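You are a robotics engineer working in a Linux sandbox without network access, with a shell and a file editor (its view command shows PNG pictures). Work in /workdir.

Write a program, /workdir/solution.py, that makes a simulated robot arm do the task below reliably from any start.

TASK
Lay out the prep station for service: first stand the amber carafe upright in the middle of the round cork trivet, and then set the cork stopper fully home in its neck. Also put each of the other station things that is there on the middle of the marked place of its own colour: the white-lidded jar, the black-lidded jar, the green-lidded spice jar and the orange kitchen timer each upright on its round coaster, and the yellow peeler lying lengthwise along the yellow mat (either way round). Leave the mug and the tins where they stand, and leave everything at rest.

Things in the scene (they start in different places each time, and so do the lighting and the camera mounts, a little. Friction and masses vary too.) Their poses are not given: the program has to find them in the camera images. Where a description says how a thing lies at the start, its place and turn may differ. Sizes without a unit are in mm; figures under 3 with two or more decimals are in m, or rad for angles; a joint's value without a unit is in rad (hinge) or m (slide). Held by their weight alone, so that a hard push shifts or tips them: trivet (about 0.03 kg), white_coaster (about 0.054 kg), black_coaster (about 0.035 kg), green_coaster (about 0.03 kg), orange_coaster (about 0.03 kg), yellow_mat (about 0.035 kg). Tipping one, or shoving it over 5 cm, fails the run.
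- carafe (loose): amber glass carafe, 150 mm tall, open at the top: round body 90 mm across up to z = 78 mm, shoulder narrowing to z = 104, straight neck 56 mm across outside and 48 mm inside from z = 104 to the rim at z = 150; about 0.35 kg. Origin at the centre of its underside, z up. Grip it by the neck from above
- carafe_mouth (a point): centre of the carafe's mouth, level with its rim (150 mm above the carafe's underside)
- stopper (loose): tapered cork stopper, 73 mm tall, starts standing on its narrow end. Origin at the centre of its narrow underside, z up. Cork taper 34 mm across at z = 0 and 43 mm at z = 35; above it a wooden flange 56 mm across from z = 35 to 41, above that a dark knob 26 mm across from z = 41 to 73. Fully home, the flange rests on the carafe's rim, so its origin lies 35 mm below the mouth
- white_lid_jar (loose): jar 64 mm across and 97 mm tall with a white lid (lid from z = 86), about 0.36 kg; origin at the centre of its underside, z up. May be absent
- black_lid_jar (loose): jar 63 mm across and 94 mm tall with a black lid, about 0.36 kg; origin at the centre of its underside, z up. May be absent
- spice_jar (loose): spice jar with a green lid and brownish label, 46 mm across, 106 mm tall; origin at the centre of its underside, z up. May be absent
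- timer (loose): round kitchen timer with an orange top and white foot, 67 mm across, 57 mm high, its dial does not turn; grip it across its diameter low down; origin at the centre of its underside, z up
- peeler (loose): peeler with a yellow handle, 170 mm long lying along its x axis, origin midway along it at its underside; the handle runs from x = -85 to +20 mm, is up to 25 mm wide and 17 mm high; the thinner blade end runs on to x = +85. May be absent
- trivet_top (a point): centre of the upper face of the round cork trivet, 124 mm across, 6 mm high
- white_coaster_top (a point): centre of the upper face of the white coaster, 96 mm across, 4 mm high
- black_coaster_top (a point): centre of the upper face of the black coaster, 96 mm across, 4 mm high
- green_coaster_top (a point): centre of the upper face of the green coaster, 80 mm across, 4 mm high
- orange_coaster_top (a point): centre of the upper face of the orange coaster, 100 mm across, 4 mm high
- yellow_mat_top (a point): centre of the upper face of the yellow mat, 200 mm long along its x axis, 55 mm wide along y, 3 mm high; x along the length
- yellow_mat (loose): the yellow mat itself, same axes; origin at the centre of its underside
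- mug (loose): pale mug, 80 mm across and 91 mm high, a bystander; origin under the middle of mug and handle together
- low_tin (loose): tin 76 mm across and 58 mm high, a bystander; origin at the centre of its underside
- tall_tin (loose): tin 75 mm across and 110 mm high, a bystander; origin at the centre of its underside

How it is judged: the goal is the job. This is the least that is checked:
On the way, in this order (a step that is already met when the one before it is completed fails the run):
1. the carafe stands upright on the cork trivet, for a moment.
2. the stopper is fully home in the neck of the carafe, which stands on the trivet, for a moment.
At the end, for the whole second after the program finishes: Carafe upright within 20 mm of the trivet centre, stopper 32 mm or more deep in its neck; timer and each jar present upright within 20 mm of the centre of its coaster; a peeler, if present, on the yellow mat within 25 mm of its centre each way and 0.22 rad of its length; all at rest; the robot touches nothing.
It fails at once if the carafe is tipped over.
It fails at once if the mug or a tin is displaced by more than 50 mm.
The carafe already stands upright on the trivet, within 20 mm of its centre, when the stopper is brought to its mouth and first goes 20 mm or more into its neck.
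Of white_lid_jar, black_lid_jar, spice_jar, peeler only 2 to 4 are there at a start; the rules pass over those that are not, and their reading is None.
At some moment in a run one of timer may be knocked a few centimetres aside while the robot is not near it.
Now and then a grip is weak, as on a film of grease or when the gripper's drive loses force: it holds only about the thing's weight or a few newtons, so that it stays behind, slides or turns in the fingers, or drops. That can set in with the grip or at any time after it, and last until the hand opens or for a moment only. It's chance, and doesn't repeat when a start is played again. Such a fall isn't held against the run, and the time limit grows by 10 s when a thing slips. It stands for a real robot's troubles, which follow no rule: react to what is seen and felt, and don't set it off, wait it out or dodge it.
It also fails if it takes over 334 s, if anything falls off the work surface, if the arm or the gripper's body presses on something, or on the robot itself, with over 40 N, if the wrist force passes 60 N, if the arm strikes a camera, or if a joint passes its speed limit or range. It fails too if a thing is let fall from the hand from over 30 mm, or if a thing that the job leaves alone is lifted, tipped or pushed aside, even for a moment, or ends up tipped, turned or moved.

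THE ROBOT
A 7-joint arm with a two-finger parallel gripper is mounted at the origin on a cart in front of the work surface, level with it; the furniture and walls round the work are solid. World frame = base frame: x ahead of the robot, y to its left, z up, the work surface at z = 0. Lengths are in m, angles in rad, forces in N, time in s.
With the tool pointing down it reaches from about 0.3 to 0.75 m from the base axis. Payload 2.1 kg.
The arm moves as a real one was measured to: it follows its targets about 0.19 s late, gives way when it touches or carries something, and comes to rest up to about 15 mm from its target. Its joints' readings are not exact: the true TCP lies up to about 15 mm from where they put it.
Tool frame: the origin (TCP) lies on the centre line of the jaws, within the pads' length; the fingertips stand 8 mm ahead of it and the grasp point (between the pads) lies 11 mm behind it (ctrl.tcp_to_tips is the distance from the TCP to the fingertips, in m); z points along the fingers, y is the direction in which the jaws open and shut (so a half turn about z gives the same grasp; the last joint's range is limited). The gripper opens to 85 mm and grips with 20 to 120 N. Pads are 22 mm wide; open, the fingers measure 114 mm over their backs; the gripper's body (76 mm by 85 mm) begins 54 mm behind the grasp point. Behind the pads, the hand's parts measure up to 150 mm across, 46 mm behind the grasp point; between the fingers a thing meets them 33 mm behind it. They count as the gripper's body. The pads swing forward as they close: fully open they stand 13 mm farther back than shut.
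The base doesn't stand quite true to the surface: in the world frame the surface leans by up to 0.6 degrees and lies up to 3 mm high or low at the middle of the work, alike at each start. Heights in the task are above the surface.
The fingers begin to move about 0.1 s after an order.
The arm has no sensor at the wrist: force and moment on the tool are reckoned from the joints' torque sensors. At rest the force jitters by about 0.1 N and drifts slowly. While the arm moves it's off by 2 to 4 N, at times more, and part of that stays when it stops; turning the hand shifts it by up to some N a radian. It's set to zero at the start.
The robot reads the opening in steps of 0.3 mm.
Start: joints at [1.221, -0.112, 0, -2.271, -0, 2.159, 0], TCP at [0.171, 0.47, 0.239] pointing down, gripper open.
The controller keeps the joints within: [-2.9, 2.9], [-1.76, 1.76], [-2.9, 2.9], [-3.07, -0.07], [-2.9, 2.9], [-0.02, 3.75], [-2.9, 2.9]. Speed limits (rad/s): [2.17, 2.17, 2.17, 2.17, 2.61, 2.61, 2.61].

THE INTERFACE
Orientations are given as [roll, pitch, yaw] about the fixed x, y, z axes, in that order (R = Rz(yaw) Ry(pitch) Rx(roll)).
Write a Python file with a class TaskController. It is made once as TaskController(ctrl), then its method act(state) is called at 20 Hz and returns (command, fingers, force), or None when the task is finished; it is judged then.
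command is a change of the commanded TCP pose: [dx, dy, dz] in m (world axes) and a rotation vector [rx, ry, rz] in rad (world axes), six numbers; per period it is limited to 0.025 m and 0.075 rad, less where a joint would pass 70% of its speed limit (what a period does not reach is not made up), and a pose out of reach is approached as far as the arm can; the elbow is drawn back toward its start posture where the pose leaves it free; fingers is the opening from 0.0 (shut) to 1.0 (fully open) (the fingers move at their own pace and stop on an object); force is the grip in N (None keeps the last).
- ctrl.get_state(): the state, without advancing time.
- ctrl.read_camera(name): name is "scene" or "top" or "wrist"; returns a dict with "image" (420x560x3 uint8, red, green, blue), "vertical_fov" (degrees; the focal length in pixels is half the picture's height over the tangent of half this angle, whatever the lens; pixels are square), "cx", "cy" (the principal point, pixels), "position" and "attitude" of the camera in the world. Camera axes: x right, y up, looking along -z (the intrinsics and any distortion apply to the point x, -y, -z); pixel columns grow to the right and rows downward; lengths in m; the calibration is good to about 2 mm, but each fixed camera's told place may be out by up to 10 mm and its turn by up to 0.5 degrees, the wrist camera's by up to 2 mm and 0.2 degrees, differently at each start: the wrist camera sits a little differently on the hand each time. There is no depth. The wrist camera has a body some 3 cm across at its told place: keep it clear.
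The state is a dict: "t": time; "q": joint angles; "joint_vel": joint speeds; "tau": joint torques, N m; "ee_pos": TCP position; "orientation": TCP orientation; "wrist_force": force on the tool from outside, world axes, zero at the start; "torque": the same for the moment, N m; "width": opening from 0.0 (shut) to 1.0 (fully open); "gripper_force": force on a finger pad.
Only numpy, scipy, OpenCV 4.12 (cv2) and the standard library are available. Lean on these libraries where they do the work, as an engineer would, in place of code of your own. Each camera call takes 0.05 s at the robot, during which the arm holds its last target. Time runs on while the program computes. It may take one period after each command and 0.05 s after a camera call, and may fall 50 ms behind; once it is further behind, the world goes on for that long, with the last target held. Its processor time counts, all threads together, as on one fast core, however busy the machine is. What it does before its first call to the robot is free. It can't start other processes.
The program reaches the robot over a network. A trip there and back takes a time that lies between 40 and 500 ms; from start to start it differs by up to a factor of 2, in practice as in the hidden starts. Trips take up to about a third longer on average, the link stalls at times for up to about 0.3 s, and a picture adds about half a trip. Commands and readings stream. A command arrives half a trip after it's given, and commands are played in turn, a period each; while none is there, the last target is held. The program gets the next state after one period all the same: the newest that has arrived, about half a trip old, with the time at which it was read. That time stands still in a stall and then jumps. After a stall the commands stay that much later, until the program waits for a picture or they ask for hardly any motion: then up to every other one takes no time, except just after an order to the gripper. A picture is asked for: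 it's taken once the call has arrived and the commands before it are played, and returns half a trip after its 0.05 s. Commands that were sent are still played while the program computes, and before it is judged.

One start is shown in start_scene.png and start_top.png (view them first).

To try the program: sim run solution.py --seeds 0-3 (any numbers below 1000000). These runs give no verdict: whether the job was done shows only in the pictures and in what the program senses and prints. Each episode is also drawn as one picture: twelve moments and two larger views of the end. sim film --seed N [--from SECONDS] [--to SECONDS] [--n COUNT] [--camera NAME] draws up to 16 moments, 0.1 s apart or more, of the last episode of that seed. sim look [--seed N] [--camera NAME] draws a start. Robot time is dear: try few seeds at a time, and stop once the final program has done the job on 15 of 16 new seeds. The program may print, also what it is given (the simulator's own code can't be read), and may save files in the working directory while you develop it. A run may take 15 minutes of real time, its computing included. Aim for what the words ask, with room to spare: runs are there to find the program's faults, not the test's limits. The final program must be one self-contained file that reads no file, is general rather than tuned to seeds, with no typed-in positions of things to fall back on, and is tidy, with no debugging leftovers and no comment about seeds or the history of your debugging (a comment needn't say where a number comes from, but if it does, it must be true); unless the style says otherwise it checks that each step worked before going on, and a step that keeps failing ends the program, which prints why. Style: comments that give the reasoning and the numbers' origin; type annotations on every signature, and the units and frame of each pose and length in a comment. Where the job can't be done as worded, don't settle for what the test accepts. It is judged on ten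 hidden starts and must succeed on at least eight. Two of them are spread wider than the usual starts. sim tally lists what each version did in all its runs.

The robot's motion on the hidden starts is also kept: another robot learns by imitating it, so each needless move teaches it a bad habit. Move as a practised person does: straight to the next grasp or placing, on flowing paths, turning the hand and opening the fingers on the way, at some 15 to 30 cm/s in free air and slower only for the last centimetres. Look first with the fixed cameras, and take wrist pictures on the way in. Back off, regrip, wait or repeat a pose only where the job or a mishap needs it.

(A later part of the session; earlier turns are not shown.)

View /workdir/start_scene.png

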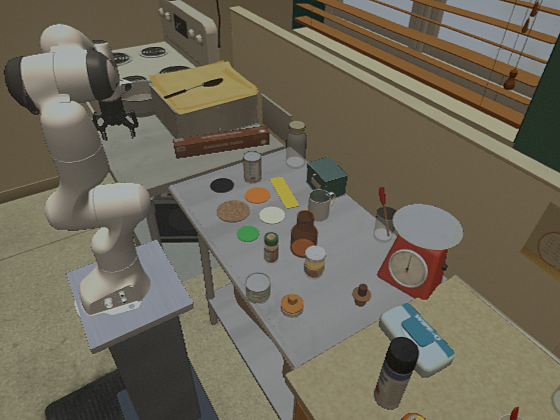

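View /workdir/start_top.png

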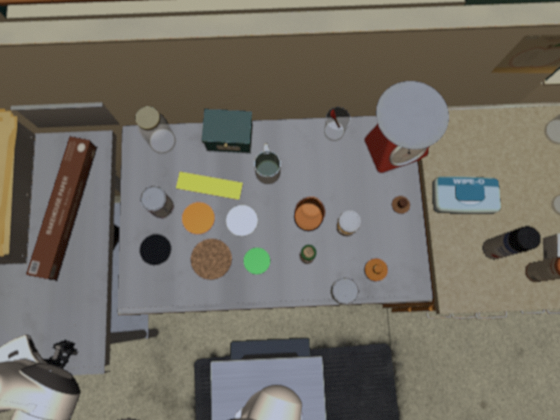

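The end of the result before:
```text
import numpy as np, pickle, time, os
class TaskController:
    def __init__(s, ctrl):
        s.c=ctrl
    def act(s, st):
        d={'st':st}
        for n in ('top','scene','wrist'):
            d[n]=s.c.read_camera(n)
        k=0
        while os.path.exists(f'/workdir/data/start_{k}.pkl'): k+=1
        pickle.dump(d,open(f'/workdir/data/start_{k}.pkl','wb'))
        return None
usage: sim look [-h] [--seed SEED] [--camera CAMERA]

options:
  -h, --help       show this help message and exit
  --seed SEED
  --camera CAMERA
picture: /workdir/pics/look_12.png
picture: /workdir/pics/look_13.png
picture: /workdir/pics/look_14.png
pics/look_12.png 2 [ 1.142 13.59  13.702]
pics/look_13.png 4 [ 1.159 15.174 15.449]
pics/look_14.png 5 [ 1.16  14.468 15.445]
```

```bash
cd /workdir; sim run dev/dbg.py --seeds 3,7,19 > o.txt 2>&1; grep -v "^ *[0-9.]* s     \(see\|hand\|down\)" o.txt; grep -A9 "see peeler" o.txt; sim tally | tail -2
```

```text
seed 3: ran (66.52 s, 1.14 s of it while the program computed)
  peaks (forces smoothed over 0.04 s; joint_speed as a share of its limit): {'wrist_N': 16.6, 'joint_speed': 0.36}
  printed:
    run 14
       0.0 s  to be placed: carafe, timer, stopper, black-lidded jar, spice jar, white-lidded jar, peeler
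       7.2 s  carafe: the grip has gone weak; setting it down to grip it anew
       7.3 s  carafe: it slipped in the fingers
      13.9 s     OFF carafe [0.9 0.4 0.  0. ]
      13.9 s  the carafe is in place
      24.3 s     OFF stopper [0.9 1.  0.  0. ]
      24.3 s  the stopper is in place
      33.2 s     OFF spice jar [-1.4 -1.5 -0.   0. ]
      33.2 s  the spice jar is in place
      41.5 s  the timer has been knocked 45 mm aside
      41.8 s     OFF white-lidded jar [1.  3.3 0.  0. ]
      41.8 s  the white-lidded jar is in place
      51.4 s     OFF peeler [ 0.3 -1.9 -0.   7.2]
      51.4 s  the peeler needs another look
      58.5 s     OFF black-lidded jar [0.5 2.  0.  0. ]
      58.5 s  the black-lidded jar is in place
      61.1 s  peeler: it is not where it was last seen
      64.8 s  giving up: the peeler is nowhere to be seen standing; it may have fallen over
seed 7: ran (57.13 s, 0.97 s of it while the program computed)
  peaks (forces smoothed over 0.04 s; joint_speed as a share of its limit): {'wrist_N': 18.28, 'joint_speed': 0.52}
  printed:
    run 16
       0.0 s  to be placed: carafe, timer, stopper, black-lidded jar, peeler
      11.1 s     OFF carafe [-0.7 -0.   0.   0. ]
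      11.1 s  the carafe is in place
      18.5 s  the timer has been knocked 55 mm aside
      18.8 s     OFF stopper [1.1 0.7 0.  0. ]
      18.8 s  the stopper is in place
      28.7 s  peeler: it met something 17 mm above its place
      31.5 s  peeler: it met something 15 mm above its place
      34.2 s     OFF peeler [   -3.8     1.      0.  -3137. ]
      34.2 s  the peeler is in place
      45.0 s     OFF black-lidded jar [ 0.9 -1.8 -0.   0. ]
      45.0 s  the black-lidded jar is in place
      54.2 s     OFF timer [-0.2 -1.  -0.   0. ]
      54.2 s  the timer is in place
      55.3 s  the station is laid out
seed 19: ran (67.62 s, 1.08 s of it while the program computed)
  peaks (forces smoothed over 0.04 s; joint_speed as a share of its limit): {'wrist_N': 17.68, 'joint_speed': 0.59}
  printed:
    run 15
       0.0 s  to be placed: carafe, timer, stopper, black-lidded jar, spice jar, white-lidded jar, peeler
      12.4 s     OFF carafe [-0.4 -5.4  0.   0. ]
      12.4 s  the carafe is in place
      16.5 s  the timer has been knocked 53 mm aside
      21.9 s     OFF stopper [1.9 1.1 0.  0. ]
      21.9 s  the stopper is in place
      30.1 s     OFF black-lidded jar [ 1.8 -1.   0.   0. ]
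      30.1 s  the black-lidded jar is in place
      38.3 s     OFF spice jar [ 2.1 -1.1  0.   0. ]
      38.3 s  the spice jar is in place
      46.5 s     OFF white-lidded jar [ 4.4 -1.2  0.1  0. ]
      46.5 s  the white-lidded jar is in place
      55.3 s     OFF timer [0.  0.9 0.  0. ]
      55.3 s  the timer is in place
      64.8 s     OFF peeler [    1.8    -0.6     0.  -3146.1]
      64.8 s  the peeler is in place
      65.7 s  the station is laid out
seed 3 drawn, picture: /workdir/pics/film_44_3.png
seed 7 drawn, picture: /workdir/pics/film_44_7.png
seed 19 drawn, picture: /workdir/pics/film_44_19.png
3 run
      44.9 s     see peeler [-0.3 -4.2  0.2 13.9] sup 0.84 vis 1.00
      46.0 s     down False [-2.   2.1  7.3 -0.7]
      48.8 s     hand NONE
      48.8 s     see yellow mat NONE 0.022
      48.8 s     see yellow mat NONE 0.06
      49.5 s     down False [ 3.5 -0.7  6.5  5.1]
      49.5 s     hand NONE
      49.5 s     see yellow mat [-2.  -0.5  0.1  8.3] sup 0.73 vis 0.54
      51.0 s     down True [ 0.9 -2.  -1.9  7.2]
      51.4 s     hand NONE
--
      61.1 s     see peeler NONE 0.035
      61.1 s     see peeler NONE 0.11
      61.1 s  peeler: it is not where it was last seen
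      64.8 s  giving up: the peeler is nowhere to be seen standing; it may have fallen over
seed 7: ran (57.13 s, 0.97 s of it while the program computed)
  peaks (forces smoothed over 0.04 s; joint_speed as a share of its limit): {'wrist_N': 18.28, 'joint_speed': 0.52}
  printed:
    run 16
       0.0 s  to be placed: carafe, timer, stopper, black-lidded jar, peeler
       5.2 s     see carafe [-1.1 -6.3 -1.4 -0. ] sup 0.90 vis 1.00
       6.3 s     down False [ 0.4 -1.2  6.   0.3]
--
      22.1 s     see peeler [-4.3 -5.   0.1 34.7] sup 0.79 vis 1.00
      23.1 s     down False [-3.8  2.2  8.7  3.2]
      27.2 s     hand [ -1.2  -0.9   0.3 -16.4] sup 0.56
      27.2 s     see yellow mat [ 1.4 -1.   0.1  9.4] sup 0.91 vis 0.42
      28.6 s     down True [-0.1 -1.3 16.8  3.2]
      28.7 s  peeler: it met something 17 mm above its place
      30.0 s     hand [ 0.9 -0.2 -0.1  9. ] sup 0.88
      30.0 s     see yellow mat [-0.7 -0.6  0.4 -4.9] sup 0.95 vis 0.52
      31.4 s     down True [ 0.9  0.4 14.7 -1.5]
      31.5 s  peeler: it met something 15 mm above its place
--
      58.3 s     see peeler [-1.   1.9  0.1 -4.5] sup 0.80 vis 0.95
      60.0 s     down False [-1.7  0.2  5.2 -0.4]
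      62.7 s     hand [  6.6  -1.    0.  101. ] sup 1.00
      62.7 s     see yellow mat [-0.6 -0.5 -0.  -1.3] sup 1.00 vis 0.31
      64.3 s     down True [  2.   -0.7   1.6 -12.1]
      64.8 s     hand [ 0.7 -0.1 -0.   7.6] sup 0.83
      64.8 s     OFF peeler [    1.8    -0.6     0.  -3146.1]
      64.8 s  the peeler is in place
      65.7 s  the station is laid out
seed 3 drawn, picture: /workdir/pics/film_44_3.png
version 10, dev/dbg.py: 3 runs, on seeds 3,7,19; peak wrist force 18 N, highest fall 4 mm, largest shift of a thing to be left alone 0 mm
The program as it stands hasn't run.
```

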